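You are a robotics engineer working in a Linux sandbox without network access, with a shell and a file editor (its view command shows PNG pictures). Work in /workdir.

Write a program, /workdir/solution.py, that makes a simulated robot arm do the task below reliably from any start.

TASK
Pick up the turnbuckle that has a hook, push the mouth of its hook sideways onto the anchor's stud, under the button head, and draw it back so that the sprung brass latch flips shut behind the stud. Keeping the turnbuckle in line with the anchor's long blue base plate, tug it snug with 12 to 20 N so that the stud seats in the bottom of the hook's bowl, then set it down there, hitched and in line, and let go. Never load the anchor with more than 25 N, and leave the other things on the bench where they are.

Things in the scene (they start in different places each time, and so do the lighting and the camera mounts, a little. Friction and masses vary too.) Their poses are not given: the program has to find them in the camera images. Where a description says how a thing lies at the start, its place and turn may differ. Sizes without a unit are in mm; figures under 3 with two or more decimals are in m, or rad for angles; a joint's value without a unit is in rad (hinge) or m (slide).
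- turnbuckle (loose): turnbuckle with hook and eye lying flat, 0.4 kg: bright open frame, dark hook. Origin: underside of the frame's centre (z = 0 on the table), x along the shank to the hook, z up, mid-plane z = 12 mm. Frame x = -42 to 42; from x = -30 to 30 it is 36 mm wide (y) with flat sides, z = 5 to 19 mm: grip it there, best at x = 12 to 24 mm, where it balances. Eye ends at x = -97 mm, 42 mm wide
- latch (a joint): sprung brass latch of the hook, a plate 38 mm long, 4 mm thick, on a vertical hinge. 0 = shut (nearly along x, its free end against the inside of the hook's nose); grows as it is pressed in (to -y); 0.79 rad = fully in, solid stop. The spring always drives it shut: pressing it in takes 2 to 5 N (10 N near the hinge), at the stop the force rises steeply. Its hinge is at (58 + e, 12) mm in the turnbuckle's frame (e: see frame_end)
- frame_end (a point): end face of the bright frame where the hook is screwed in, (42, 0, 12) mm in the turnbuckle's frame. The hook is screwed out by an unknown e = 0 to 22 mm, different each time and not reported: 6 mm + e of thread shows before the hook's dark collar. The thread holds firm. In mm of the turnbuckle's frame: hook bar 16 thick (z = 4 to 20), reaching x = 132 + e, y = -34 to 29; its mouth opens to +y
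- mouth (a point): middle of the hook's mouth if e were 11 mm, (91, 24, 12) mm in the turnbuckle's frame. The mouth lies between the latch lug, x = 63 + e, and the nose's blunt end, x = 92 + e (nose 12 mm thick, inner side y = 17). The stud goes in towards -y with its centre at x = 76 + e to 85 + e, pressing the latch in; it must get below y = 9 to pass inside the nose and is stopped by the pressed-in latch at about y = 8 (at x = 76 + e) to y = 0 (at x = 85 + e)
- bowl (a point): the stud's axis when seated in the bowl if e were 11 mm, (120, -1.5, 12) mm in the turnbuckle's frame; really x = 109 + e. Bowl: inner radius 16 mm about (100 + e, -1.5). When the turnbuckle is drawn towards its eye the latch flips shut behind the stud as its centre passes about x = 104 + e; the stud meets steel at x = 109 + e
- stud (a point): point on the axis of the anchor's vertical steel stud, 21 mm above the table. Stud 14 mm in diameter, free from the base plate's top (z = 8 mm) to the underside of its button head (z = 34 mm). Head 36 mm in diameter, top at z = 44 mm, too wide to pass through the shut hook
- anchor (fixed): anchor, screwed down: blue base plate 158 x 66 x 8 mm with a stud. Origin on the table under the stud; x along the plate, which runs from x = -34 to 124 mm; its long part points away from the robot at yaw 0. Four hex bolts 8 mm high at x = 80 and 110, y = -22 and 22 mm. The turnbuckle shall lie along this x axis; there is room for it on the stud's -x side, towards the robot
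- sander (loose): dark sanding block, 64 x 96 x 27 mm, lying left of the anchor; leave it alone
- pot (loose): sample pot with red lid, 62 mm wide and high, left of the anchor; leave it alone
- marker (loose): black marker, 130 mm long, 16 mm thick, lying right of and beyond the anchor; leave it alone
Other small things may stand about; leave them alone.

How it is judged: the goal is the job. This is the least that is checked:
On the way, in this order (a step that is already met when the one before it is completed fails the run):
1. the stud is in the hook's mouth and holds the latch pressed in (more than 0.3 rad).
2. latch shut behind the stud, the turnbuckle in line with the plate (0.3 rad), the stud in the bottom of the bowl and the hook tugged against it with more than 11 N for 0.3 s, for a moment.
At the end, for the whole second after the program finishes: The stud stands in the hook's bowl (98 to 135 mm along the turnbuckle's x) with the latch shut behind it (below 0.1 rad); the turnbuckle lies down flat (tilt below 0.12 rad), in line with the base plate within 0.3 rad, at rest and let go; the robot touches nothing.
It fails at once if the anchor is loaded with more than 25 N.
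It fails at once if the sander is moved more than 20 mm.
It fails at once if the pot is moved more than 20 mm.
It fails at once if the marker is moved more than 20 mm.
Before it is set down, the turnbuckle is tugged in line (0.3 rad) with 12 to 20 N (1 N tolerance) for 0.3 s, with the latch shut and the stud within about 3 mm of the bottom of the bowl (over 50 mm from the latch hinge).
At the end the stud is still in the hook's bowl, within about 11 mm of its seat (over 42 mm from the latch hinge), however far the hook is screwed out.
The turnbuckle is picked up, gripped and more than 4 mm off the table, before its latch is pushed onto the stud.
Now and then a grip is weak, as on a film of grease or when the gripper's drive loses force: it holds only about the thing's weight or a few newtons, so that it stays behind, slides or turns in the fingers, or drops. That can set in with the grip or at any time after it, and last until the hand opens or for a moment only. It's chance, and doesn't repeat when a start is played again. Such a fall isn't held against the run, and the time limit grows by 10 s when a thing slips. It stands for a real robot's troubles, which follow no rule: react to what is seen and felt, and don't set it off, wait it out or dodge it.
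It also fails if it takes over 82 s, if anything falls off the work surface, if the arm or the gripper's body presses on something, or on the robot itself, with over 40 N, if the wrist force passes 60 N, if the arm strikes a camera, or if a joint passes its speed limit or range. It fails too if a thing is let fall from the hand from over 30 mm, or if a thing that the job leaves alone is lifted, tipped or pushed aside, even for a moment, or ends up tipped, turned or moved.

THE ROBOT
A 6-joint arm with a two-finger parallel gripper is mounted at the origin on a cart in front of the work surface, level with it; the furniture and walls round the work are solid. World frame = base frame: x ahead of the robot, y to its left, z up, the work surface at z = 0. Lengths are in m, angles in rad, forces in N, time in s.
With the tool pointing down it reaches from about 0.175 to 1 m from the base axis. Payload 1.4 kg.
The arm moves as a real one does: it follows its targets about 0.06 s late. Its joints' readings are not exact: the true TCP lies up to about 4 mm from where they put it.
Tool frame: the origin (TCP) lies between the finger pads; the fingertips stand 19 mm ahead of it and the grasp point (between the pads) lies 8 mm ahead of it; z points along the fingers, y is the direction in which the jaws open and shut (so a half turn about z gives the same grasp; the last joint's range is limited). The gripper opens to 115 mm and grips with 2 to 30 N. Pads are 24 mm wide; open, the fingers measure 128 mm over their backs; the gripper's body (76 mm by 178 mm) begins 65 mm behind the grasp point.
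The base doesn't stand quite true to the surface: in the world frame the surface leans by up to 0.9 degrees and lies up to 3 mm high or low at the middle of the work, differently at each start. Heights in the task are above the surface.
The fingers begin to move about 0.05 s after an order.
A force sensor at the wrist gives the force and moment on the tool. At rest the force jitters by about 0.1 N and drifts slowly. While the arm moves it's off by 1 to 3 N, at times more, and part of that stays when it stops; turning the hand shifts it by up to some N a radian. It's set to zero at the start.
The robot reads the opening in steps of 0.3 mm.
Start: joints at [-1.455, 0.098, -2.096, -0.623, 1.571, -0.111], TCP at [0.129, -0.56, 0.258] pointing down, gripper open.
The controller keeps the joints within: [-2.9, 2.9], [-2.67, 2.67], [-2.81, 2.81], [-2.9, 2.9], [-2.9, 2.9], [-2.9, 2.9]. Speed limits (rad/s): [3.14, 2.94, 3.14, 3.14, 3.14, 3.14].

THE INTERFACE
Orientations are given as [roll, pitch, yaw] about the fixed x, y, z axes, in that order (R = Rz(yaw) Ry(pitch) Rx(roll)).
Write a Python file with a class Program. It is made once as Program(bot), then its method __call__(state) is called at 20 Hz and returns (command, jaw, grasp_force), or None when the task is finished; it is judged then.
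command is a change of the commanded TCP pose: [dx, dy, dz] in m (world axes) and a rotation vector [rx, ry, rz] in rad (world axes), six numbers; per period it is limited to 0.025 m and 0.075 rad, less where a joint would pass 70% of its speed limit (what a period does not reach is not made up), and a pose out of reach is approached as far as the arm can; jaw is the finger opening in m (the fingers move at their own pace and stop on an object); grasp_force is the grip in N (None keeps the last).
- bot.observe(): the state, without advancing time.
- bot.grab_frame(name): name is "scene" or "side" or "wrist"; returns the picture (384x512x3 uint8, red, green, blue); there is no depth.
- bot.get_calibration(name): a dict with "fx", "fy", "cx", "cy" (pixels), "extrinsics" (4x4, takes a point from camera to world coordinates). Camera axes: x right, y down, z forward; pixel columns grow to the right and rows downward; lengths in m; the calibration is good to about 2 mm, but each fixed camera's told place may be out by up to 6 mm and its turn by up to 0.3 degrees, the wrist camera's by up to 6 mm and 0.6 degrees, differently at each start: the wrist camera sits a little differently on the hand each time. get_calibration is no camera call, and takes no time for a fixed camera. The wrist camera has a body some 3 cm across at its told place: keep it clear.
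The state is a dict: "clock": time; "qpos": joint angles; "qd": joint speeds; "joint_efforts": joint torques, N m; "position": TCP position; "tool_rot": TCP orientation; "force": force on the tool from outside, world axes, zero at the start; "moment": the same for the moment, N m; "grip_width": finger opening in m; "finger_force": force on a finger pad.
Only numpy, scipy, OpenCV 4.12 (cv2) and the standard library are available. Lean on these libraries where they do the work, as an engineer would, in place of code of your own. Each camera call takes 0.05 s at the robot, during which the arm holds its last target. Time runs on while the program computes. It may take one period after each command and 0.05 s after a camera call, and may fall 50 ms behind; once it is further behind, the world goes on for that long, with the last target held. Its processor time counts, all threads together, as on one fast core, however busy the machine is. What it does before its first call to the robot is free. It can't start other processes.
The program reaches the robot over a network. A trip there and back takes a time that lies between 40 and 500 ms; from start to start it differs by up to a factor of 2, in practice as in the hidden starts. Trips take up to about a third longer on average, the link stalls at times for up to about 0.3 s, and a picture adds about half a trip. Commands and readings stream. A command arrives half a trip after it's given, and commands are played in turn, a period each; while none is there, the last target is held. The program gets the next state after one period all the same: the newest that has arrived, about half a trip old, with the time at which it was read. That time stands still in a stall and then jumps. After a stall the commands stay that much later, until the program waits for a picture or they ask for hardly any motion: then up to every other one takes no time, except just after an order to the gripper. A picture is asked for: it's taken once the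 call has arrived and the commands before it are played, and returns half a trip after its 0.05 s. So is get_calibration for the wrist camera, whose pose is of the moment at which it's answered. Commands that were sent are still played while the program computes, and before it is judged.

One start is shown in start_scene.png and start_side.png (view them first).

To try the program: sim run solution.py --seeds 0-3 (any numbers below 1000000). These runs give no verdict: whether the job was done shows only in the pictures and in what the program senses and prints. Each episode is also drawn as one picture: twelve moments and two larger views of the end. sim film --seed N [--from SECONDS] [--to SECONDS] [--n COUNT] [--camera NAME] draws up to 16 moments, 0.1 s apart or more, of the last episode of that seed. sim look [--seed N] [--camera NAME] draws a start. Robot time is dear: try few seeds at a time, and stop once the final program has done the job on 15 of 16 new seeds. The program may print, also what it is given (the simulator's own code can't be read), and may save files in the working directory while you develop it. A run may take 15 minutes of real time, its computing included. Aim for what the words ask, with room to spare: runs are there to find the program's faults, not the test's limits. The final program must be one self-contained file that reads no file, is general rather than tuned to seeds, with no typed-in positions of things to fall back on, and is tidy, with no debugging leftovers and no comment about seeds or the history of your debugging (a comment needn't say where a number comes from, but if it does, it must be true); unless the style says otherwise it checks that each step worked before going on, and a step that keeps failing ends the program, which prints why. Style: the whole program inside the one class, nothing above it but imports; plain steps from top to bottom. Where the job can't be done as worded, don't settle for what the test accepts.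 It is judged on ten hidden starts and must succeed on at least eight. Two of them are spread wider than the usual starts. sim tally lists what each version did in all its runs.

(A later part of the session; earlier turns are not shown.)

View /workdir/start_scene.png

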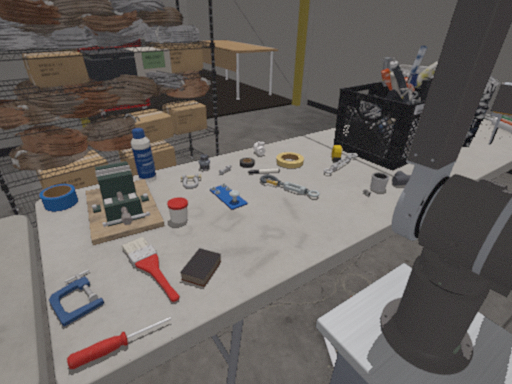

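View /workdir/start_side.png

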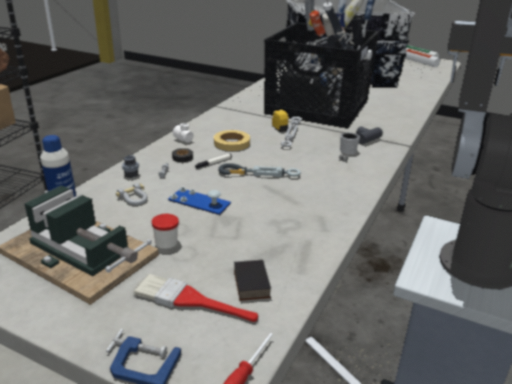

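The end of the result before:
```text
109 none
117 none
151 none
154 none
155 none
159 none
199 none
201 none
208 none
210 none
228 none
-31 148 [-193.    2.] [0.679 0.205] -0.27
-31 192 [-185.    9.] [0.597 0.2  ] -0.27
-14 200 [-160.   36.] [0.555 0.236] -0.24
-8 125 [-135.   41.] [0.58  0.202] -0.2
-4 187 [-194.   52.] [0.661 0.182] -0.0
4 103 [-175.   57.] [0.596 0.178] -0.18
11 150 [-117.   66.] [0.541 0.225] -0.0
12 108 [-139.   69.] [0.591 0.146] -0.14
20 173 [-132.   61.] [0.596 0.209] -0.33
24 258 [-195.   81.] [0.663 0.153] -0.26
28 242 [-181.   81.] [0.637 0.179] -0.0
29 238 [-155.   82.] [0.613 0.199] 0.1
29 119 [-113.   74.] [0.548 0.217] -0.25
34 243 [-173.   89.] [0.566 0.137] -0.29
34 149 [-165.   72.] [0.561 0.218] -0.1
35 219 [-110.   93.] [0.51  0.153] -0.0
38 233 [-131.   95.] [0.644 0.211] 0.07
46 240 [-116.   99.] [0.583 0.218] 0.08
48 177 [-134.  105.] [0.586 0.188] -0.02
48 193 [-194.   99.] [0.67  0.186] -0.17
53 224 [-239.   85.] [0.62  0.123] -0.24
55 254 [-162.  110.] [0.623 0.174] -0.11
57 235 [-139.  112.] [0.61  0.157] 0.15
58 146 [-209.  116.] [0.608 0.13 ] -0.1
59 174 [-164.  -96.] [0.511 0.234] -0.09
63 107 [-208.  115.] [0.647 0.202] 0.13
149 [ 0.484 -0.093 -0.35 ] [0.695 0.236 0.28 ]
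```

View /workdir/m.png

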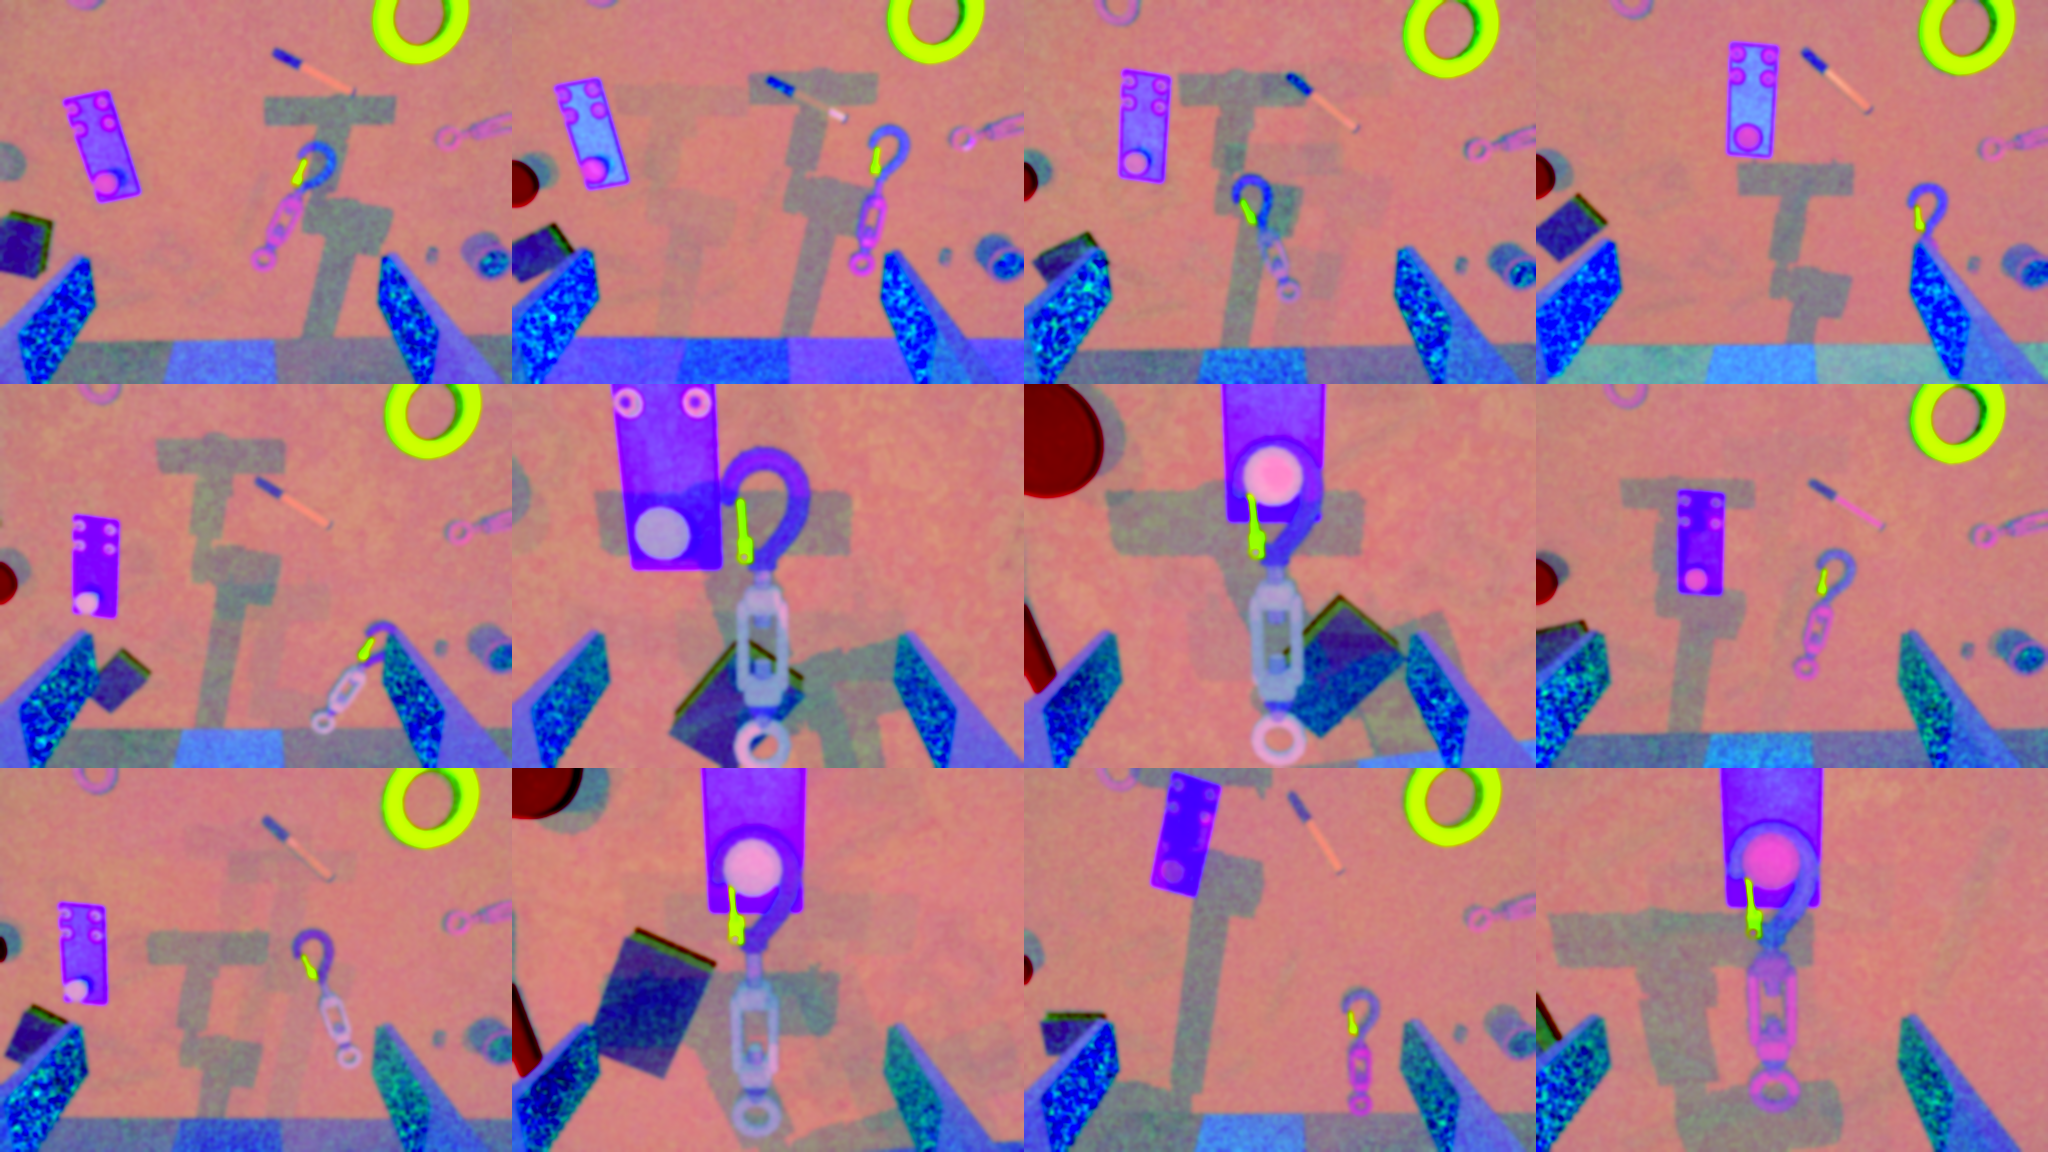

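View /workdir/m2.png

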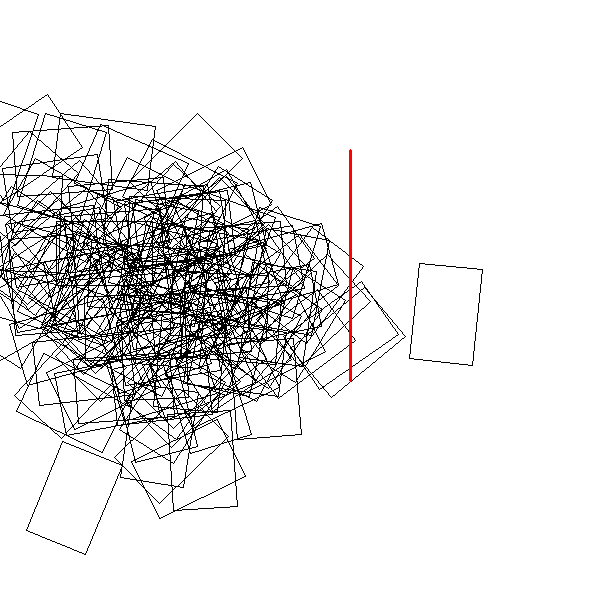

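```bash
cd /workdir; cat > t7.py <<'E'
from off import *
for r in range(9):
    F,L=pickle.load(open('data/r%03d.pkl'%r,'rb'));f=F[1] if r!=4 else F[2];P=load(f);h,e,_=[x for x in f['fits'] if len(x[3])==len(P.hook_outline) or len(x[3])==168][-1][1]
    c=cv2.GaussianBlur(f['im'].astype(np.float32)+.5,(0,0),1.5);l=np.log(c);a=l[...,2]-l[...,0];b=l[...,1]-(l[...,0]+l[...,2])/2;v=l.mean(2);m=np.dstack([a,b,v]);t=np.median(m,(0,1))
    def at(p):
        u=P.project(P.apply(h,p)).astype(int);return np.median(m[u[:,1],u[:,0]],0)-t
    np.set_printoptions(precision=3)
    print(r,'table',t,'hook',at(np.c_[P.hook_discs[5:40,:2],np.full(35,.018)]),'frame',at([(x-e,y,.018) for x in np.linspace(-.03,.03,9) for y in(-.0135,.0135)]),'dark pct',np.percentile(v[:240]-t[2],[2,6]))
E
python3 t7.py; python3 - <<'E'
import cv2,numpy as np,pickle
from ortho import ortho
c=pickle.load(open('/workdir/data/p0.pkl','rb'))['side'][1];out=[]
for k,l in enumerate(open('/workdir/looks.txt')):
    im=cv2.imread(l.strip()).astype(np.float32)+.5
    o=np.maximum(ortho(im,c,0,0,0,.012,(.34,.66),(-.33,-.02),.002),1);a=cv2.GaussianBlur(np.log(o[...,0]/o[...,2]),(0,0),1.5);t=np.median(a);v=np.log(o.mean(2));v-=np.median(v)
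    a-=t;a[cv2.dilate((a>.45).astype(np.uint8),np.ones((15,15)))>0]=0
    d=(v<-.45)&(a>0);out.append((np.sort(a[d])[-120] if d.sum()>120 else 0,100+k,t,np.percentile(v,1)))
out.sort();print([(round(float(a),3),s) for a,s,_,_ in out[:14]]);print(np.percentile([o[0] for o in out],[5,25,50,75,95]),np.percentile([o[2] for o in out],[0,5,50,95,100]))
E
```

```text
0 table [-0.068  0.014  4.828] hook [ 0.127 -0.018 -0.521] frame [ 0.095 -0.018  0.1  ] dark pct [-0.747 -0.546]
1 table [-0.165  0.011  4.89 ] hook [ 0.15  -0.014 -0.557] frame [ 0.127 -0.027 -0.258] dark pct [-0.866 -0.566]
2 table [-0.098  0.003  4.805] hook [ 0.146 -0.039 -0.557] frame [ 0.088 -0.015  0.173] dark pct [-0.88  -0.552]
3 table [-0.093  0.01   4.859] hook [ 0.146 -0.028 -0.563] frame [ 0.078 -0.004 -0.183] dark pct [-0.85  -0.631]
4 table [-0.155  0.023  4.875] hook [ 0.158 -0.022 -0.63 ] frame [ 0.1   -0.022 -0.46 ] dark pct [-0.726 -0.475]
5 table [-0.075  0.013  4.9  ] hook [ 0.134 -0.039 -0.439] frame [0.083 0.013 0.032] dark pct [-0.658 -0.48 ]
6 table [-0.091  0.012  4.784] hook [ 0.113 -0.009 -0.528] frame [ 0.084 -0.017  0.097] dark pct [-0.689 -0.469]
7 table [-0.092  0.014  4.851] hook [ 0.098 -0.039 -0.577] frame [ 0.081  0.01  -0.02 ] dark pct [-0.715 -0.582]
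8 table [-0.102  0.009  4.771] hook [ 0.079 -0.012 -0.935] frame [ 0.095 -0.03   0.115] dark pct [-0.872 -0.539]
[(0.0, 103), (0.0, 130), (0.071, 137), (0.075, 249), (0.081, 209), (0.081, 257), (0.082, 159), (0.083, 214), (0.085, 210), (0.086, 176), (0.089, 207), (0.091, 254), (0.092, 226), (0.092, 102)]
[0.08445507 0.11240963 0.14136235 0.16174753 0.18556235] [-0.15556122 -0.10967667 -0.05005019 -0.00109287  0.05265887]
```

```bash
cd /workdir; python3 - <<'E'
s=open('solution.py').read()
def rep(a,b,n=1):
    global s
    assert s.count(a)>=1,a
    s=s.replace(a,b)
rep('''                yield from self.locate()
''','''                yield from self.locate()
                if not self.plan_swing():
                    self.say("giving up: no room to lay the turnbuckle in line without touching the sander or pot")
                    return
''')
rep('''            if self.anchor is not None and self.hook is not None and (yield from self.inspect()):
                return
        raise''','''            if self.anchor is None or self.hook is None:
                continue
            if self.obstacles is None:
                yield from self.survey_berth()
            if (yield from self.inspect()):
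                return
        raise''')
rep('''        if self.anchor is not None and self.hook is not None and (yield from self.inspect()):
            return
''','''        known = self.anchor is not None and self.hook is not None and self.obstacles is not None
        if known and (yield from self.inspect()):
            return
''')
a=s.index("    def inspect(self):");b=s.index("    def pick_up(self):")
s=s[:a]+'''    def survey_berth(self):
        """Looks for the sander and the pot round the place where the turnbuckle is to lie."""
        x, y, _ = self.apply(self.anchor, (-0.05, 0, 0))
        yield from self.move(self.hand_down((x, y, 0.32), self.yaw(self.anchor)), 0.4)
        yield from self.look()
        self.measure_anchor()
        found = (self.find_obstacle(self.SANDER, self.DARK, np.radians(np.arange(0, 180, 3)), self.BRASS),
                 self.find_obstacle(self.POT, self.RED, [0.0]))
        self.obstacles = [obstacle for obstacle in found if obstacle is not None]

    def inspect(self):
        """Looks at the whole turnbuckle from straight above; tells whether it was found."""
        for _ in range(3):
            above = self.hand_down((*self.apply(self.hook, (0.05, 0, 0))[:2], 0.17), self.yaw(self.hook))
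            yield from self.move(above, 0.35)
            yield from self.look()
            self.calibrate_mount()
            expected, self.hook = self.hook, self.find_hook()
            if self.hook is None:
                return False
            if np.linalg.norm(self.hook[:2, 3] - expected[:2, 3]) < 0.03:
                break
        if self.at_anchor():
            self.measure_anchor()
        self.say(f"DBG hook {self.hook[:3,3]*1e3} {self.yaw(self.hook):.3f} e {self.screw*1e3:.1f} score {self.score:.2f} anchor {self.anchor[:3,3]*1e3} {self.yaw(self.anchor):.3f}")
        return True

    def plan_swing(self):
        """Chooses the turnbuckle's angle to the plate for each point of the stud's way.

        It is zero unless an obstacle is near; then the eye end is swung aside just enough.
        Tells whether there is room.
        """
        if self.swing:
            return True
        fingers = [(self.balance()[0] + x, side * (self.NARROW / 2 + 0.003), 0.004)
                   for x in (-0.009, 0, 0.009) for side in (1, -1)]
        discs = np.vstack([self.body_discs - (self.screw, 0, 0), fingers])
        angle, plan = 0.0, {}
        for stud in (self.SEAT, self.LATCHED, self.BOWL, self.PRESSED, self.MOUTH, self.FRONT, self.CLEAR):
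            limit = 0.7 if plan else self.MOST_SWING
            angles = np.arange(-limit, limit + 0.001, 0.005)
            centres = np.array([(discs[:, :2] - stud) @ self.pose(yaw=turn)[:2, :2].T for turn in angles])
            room = np.full(len(angles), self.ROOM)
            for shape, place, yaw in self.obstacles:
                room = np.minimum(room, (self.distance(shape, centres - place, yaw) - discs[:, 2]).min(axis=1))
            best = np.argmax(room - 0.02 * np.abs(angles - angle))
            self.say(f"DBG plan {stud} {angles[best]:.3f} room {room[best]*1e3:.1f}")
            if room[best] < 0:
                return False
            angle = plan[stud] = angles[best]
        self.swing = plan
        if abs(plan[self.SEAT]) > 0.01:
            self.say(f"an obstacle is in the way: the turnbuckle will lie {plan[self.SEAT]:.2f} rad off the line")
        return True

'''+s[b:]
rep("        balance = np.array([np.interp(self.screw, (0, 0.022), (0.012, 0.024)) - self.screw, 0, 0])\n","        balance = self.balance()\n")
rep('''    def stud(self):''','''    def balance(self):
        """The point under the turnbuckle's centre of mass, in the hook frame."""
        return np.array([np.interp(self.screw, (0, 0.022), (0.012, 0.024)) - self.screw, 0, 0])

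    def stud(self):''')
rep("self.yaw(self.anchor) + self.yaw(self.in_hand))","self.yaw(self.anchor) + self.swing[stud] + self.yaw(self.in_hand))")
rep("holds the hook in line with the plate, the stud at the given place in it","holds the hook at the planned angle with the stud at the given point of its way")
rep("self.anchor = self.hook = self.in_hand = None","self.anchor = self.hook = self.in_hand = self.obstacles = self.swing = None")
rep("CLEAR = (0.080, 0.064)","CLEAR = (0.080, 0.055)")
rep("0.115, 0.056, 0.036","0.115, 0.050, 0.036")
rep("self.hand_for(self.CLEAR, 0.002), 0.08","self.hand_for(self.CLEAR, 0.005), 0.07")
rep("self.hand_for(self.FRONT), 0.05","self.hand_for(self.FRONT, 0.001), 0.04")
rep("self.hand_for(self.MOUTH), 0.03","self.hand_for(self.MOUTH, 0.001), 0.03")
rep("self.hand_for(self.PRESSED), 0.02","self.hand_for(self.PRESSED, 0.001), 0.02")
rep('''in the anchor's axes."""
        return (self.state["force"] - self.free_force) @ self.anchor[:3, :3]''','''in the turnbuckle's axes."""
        return (self.state["force"] - self.free_force) @ self.pose(yaw=self.yaw(self.hook))[:3, :3]''')
rep("self.shifted(self.anchor[:3, :3] @ np.clip","self.shifted(self.pose(yaw=self.yaw(self.hook))[:3, :3] @ np.clip")
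rep("pulls along the plate and gives way","pulls along the turnbuckle and gives way")
rep("Pulls along the plate until","Pulls along the turnbuckle until")
rep("@ self.hook)) > 0.2:","@ self.hook)) > 0.295:")
rep("        length = np.linalg.norm(way)\n","        length = np.linalg.norm(way) + 0.05 * np.linalg.norm(turn)\n")
rep('''    # Layers of a picture.
    STEEL, BLUE, BLACK, BRASS = range(4)
''','''    # Obstacles as rounded boxes: half length, half width, corner radius, height.
    SANDER = (0.048, 0.032, 0.002, 0.027)
    POT = (0.032, 0.032, 0.032, 0.062)
    ROOM, MOST_SWING = 0.01, 0.275

    # Layers of a picture.
    STEEL, BLUE, BLACK, BRASS, DARK, RED = range(6)
''')
a=s.index("        tint = cv2.GaussianBlur(np.log(colour");b=s.index("    def place_camera")
s=s[:a]+'''        logs = cv2.GaussianBlur(np.log(colour), (0, 0), 0.8)
        plain = (self.seen > 0) & (np.abs(logs[..., 2] - logs[..., 0]) < 0.45)
        tint, redness, shade = (value - np.median(value[plain][::7]) for value in
                                (logs[..., 2] - logs[..., 0], logs[..., 0] - logs[..., 1], logs[..., 1]))

        def ramp(value, low, high):
            return np.clip((value - low) / (high - low), 0, 1)

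        blue = ramp(tint, 0.25, 0.75)
        self.layers = {self.STEEL: ramp(tint, 0, 0.12) - blue,
                       self.BLUE: blue,
                       self.BLACK: ramp(colour.mean(axis=2), 60, 25),
                       self.BRASS: ramp(tint, -0.2, -0.6),
                       self.DARK: ramp(shade, -0.55, -0.9) * (np.abs(tint) < 0.22),
                       self.RED: ramp(redness, 0.5, 0.9)}

'''+s[b:]
rep('''        profile = np.choose(layer[:, None], [cv2.remap(image, spots, None, cv2.INTER_LINEAR) for image in self.layers])
''','''        profile = sum(cv2.remap(self.layers[name], spots, None, cv2.INTER_LINEAR) * (layer == name)[:, None]
                      for name in np.unique(layer))
''')
rep("fall.max(axis=1) > 0.3","fall.max(axis=1) > 0.25")
rep('''            image = cv2.merge([self.from_above(layer, frame, step, reach) for layer in (self.STEEL, self.BRASS)])
''','''            image = cv2.merge([np.minimum(1.6 * self.from_above(layer, frame, step, reach), 1)
                               for layer in (self.STEEL, self.BRASS)])
''')
rep('''    def find_hook(self):''','''    def find_obstacle(self, shape, layer, turns, side_layer=None):
        """Matches a box's top face; returns its shape, place and yaw in the anchor's frame, or None.

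        A side_layer must show next to the top face, which tells a dark thing from a shadow.
        """
        step, reach, size = 0.002, 120, 36
        centre = np.array([-0.12, 0])
        frame = self.anchor @ self.pose((*centre, shape[3]))
        image = self.from_above(layer, frame, step, reach)
        grid = step * np.dstack(np.meshgrid(*[np.arange(-size, size + 1)] * 2))
        matches = []
        for turn in turns:
            distance = self.distance(shape, grid, turn)
            top, rim = distance <= 0, (distance > 0) & (distance < 0.008)
            weights = (top / top.sum() - rim / rim.sum()).astype(np.float32)
            _, score, _, corner = cv2.minMaxLoc(cv2.matchTemplate(image, weights, cv2.TM_CCORR))
            matches.append((score, corner, turn, rim))
        score, (column, row), yaw, rim = max(matches, key=lambda match: match[0])
        self.say(f"DBG obstacle {score:.2f} {centre + (np.array([column, row]) + size - reach) * step} {yaw:.2f}")
        if score < 0.45:
            return None
        if side_layer is not None:
            sides = self.from_above(side_layer, frame, step, reach)[row:row + len(rim), column:column + len(rim)]
            self.say(f"DBG side {sides[rim].mean():.2f}")
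            if sides[rim].mean() < 0.03:
                return None
        return shape, centre + (np.array([column, row]) + size - reach) * step, yaw

    def find_hook(self):''')
rep('''    @staticmethod
    def edge(''','''    def distance(self, shape, points, yaw):
        """Signed distance of points from a rounded box at the origin, turned by yaw."""
        beyond = np.abs(points @ self.pose(yaw=yaw)[:2, :2]) - shape[:2] + shape[2]
        return np.linalg.norm(np.maximum(beyond, 0), axis=-1) + np.minimum(beyond.max(axis=-1), 0) - shape[2]

    @staticmethod
    def edge(''')
open('solution.py','w').write(s)
E
cat > t8.py <<'E'
from off import *
for r,i in ((5,0),(5,6),(5,-1),(7,0),(7,-1),(1,0),(1,-1),(3,0),(6,-1),(8,-1),(4,-1)):
    F,L=pickle.load(open('data/r%03d.pkl'%r,'rb'));P=load(F[i]);P.anchor=F[-1]['anchor'];print('--',r,i);t=time.process_time()
    o=[P.find_obstacle(P.SANDER,P.DARK,np.radians(np.arange(0,180,3)),P.BRASS),P.find_obstacle(P.POT,P.RED,[0.])]
    P.obstacles=[x for x in o if x is not None];P.screw=F[3]['screw'];t1=time.process_time()
    if (r,i) in ((5,6),(7,-1)): print(P.plan_swing(),t1-t,time.process_time()-t1)
E
python3 t8.py
```

```text
-- 5 0
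  3.7 s  DBG obstacle 0.70 [-0.12 -0.06] 2.51
  3.7 s  DBG side 0.00
  3.7 s  DBG obstacle 0.23 [0.03 0.1 ] 0.00
-- 5 6
 20.5 s  DBG obstacle 0.51 [-0.15 -0.03] 0.31
 20.5 s  DBG side 0.00
 20.5 s  DBG obstacle 0.00 [-0.29 -0.17] 0.00
 20.5 s  DBG plan (0.109, -0.0015) 0.000 room 10.0
 20.5 s  DBG plan (0.1055, -0.0015) 0.000 room 10.0
 20.5 s  DBG plan (0.1, -0.0015) 0.000 room 10.0
 20.5 s  DBG plan (0.085, 0.007) 0.000 room 10.0
 20.5 s  DBG plan (0.08, 0.014) 0.000 room 10.0
 20.5 s  DBG plan (0.08, 0.038) 0.000 room 10.0
 20.5 s  DBG plan (0.08, 0.055) 0.000 room 10.0
True 0.041274335999999856 0.029502462000000174
-- 5 -1
 51.1 s  DBG obstacle 0.64 [-0.14 -0.05] 2.88
 51.1 s  DBG side 0.00
 51.1 s  DBG obstacle 0.62 [0.02 0.12] 0.00
-- 7 0
  3.7 s  DBG obstacle 0.30 [-0.26 -0.17] 2.88
  3.7 s  DBG obstacle 0.03 [0.05 0.08] 0.00
-- 7 -1
 43.0 s  DBG obstacle 0.82 [-0.1   0.08] 2.67
 43.0 s  DBG side 0.02
 43.0 s  DBG obstacle 0.23 [0.04 0.1 ] 0.00
 43.0 s  DBG plan (0.109, -0.0015) 0.000 room 10.0
 43.0 s  DBG plan (0.1055, -0.0015) 0.000 room 10.0
 43.0 s  DBG plan (0.1, -0.0015) 0.000 room 10.0
 43.0 s  DBG plan (0.085, 0.007) 0.000 room 10.0
 43.0 s  DBG plan (0.08, 0.014) 0.000 room 10.0
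 43.0 s  DBG plan (0.08, 0.038) 0.000 room 10.0
 43.0 s  DBG plan (0.08, 0.055) 0.000 room 10.0
True 0.04136192500000013 0.02965463199999996
-- 1 0
  3.5 s  DBG obstacle 0.53 [-0.11  0.13] 1.68
  3.5 s  DBG side 0.02
  3.5 s  DBG obstacle 0.50 [0.01 0.1 ] 0.00
-- 1 -1
 55.9 s  DBG obstacle 0.43 [-0.11  0.13] 1.47
 55.9 s  DBG obstacle 0.92 [0.01 0.11] 0.00
-- 3 0
  3.7 s  DBG obstacle 0.23 [-0.02 -0.17] 1.26
  3.7 s  DBG obstacle 0.16 [-0.04  0.13] 0.00
-- 6 -1
 33.5 s  DBG obstacle 0.15 [-0.02  0.  ] 2.88
 33.5 s  DBG obstacle 0.00 [-0.29 -0.17] 0.00
-- 8 -1
 46.1 s  DBG obstacle 0.19 [-0.02  0.01] 2.67
 46.1 s  DBG obstacle 0.00 [-0.29 -0.17] 0.00
-- 4 -1
 45.5 s  DBG obstacle 0.15 [-0.01 -0.  ] 0.47
 45.5 s  DBG obstacle 0.00 [-0.29 -0.17] 0.00
```

```bash
cd /workdir; cat > t9.py <<'E'
from off import *
ims=[]
for r,i,(x,y) in ((5,-1,(250,190)),(7,-1,(60,150)),(1,-1,(0,190)),(0,0,(0,170))):
    F,L=pickle.load(open('data/r%03d.pkl'%r,'rb'));im=F[i]['im'];c=cv2.GaussianBlur(np.log(im.astype(np.float32)+1),(0,0),.8);t=c[...,2]-c[...,0];t-=np.median(t);v=c[...,1]-np.median(c[...,1])
    g=lambda a:cv2.cvtColor(np.clip(a,0,255).astype(np.uint8),cv2.COLOR_GRAY2BGR)
    ims.append(np.vstack([cv2.resize(a[y:y+170,x:x+160],None,fx=3,fy=3,interpolation=0) for a in (np.clip(im[...,::-1]*1.8,0,255).astype(np.uint8),g(200+t*400),g(255+v*150))]))
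    cr=t[y:y+170,x:x+160];print(np.percentile(cr,[.5,1,2,4]), np.histogram(v[y:y+170,x:x+160],np.arange(-1.8,0.01,.1))[0])
cv2.imwrite('m.png',np.hstack(ims))
E
python3 t9.py;  python3 - <<'E'
import cv2,numpy as np,pickle
from ortho import ortho
c=pickle.load(open('/workdir/data/p0.pkl','rb'))['side'][1];out=[]
for k,l in enumerate(open('/workdir/looks.txt')):
    im=cv2.imread(l.strip()).astype(np.float32)+1
    o=np.maximum(ortho(im,c,0,0,0,.027,(.36,.64),(.05,.4),.002),1);v=np.log(o[...,1]);v-=np.median(v);b=cv2.blur(v,(19,19));_,_,p,_=cv2.minMaxLoc(cv2.dilate(v,np.ones((15,15))));out.append((round(float(b[p[1],p[0]]),2),100+k))
out.sort();print(out[:3],out[len(out)//2],out[-12:])
E
```

View /workdir/m.png

```text
[-0.24 -0.17 -0.1  -0.08] [ 454  343  244 1762 3052  479  335 1437 2005  900  416  606 1586 1729 3648  523  518 2097]
[-0.38 -0.27 -0.11 -0.07] [ 487  522  217   42  310 4793 1483  658 2508 1678  209  218  149  262 2861  996  680 1953]
[-0.46 -0.35 -0.22 -0.1 ] [  62   42   46   99  226  639  786 1374 5472  501  757  101  152  113  177  109  204 2780]
[-0.23 -0.15 -0.1  -0.02] [ 181   57   41   40   27   34  245 2501  367  133  164  641  913  591  236  231  376 7354]
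[(-1.51, 188), (-1.47, 189), (-1.4, 101)] (-1.31, 225) [(-0.98, 184), (-0.98, 191), (-0.98, 230), (-0.98, 254), (-0.96, 102), (-0.96, 145), (-0.96, 180), (-0.95, 132), (-0.94, 201), (-0.93, 214), (-0.82, 159), (-0.76, 210)]
```

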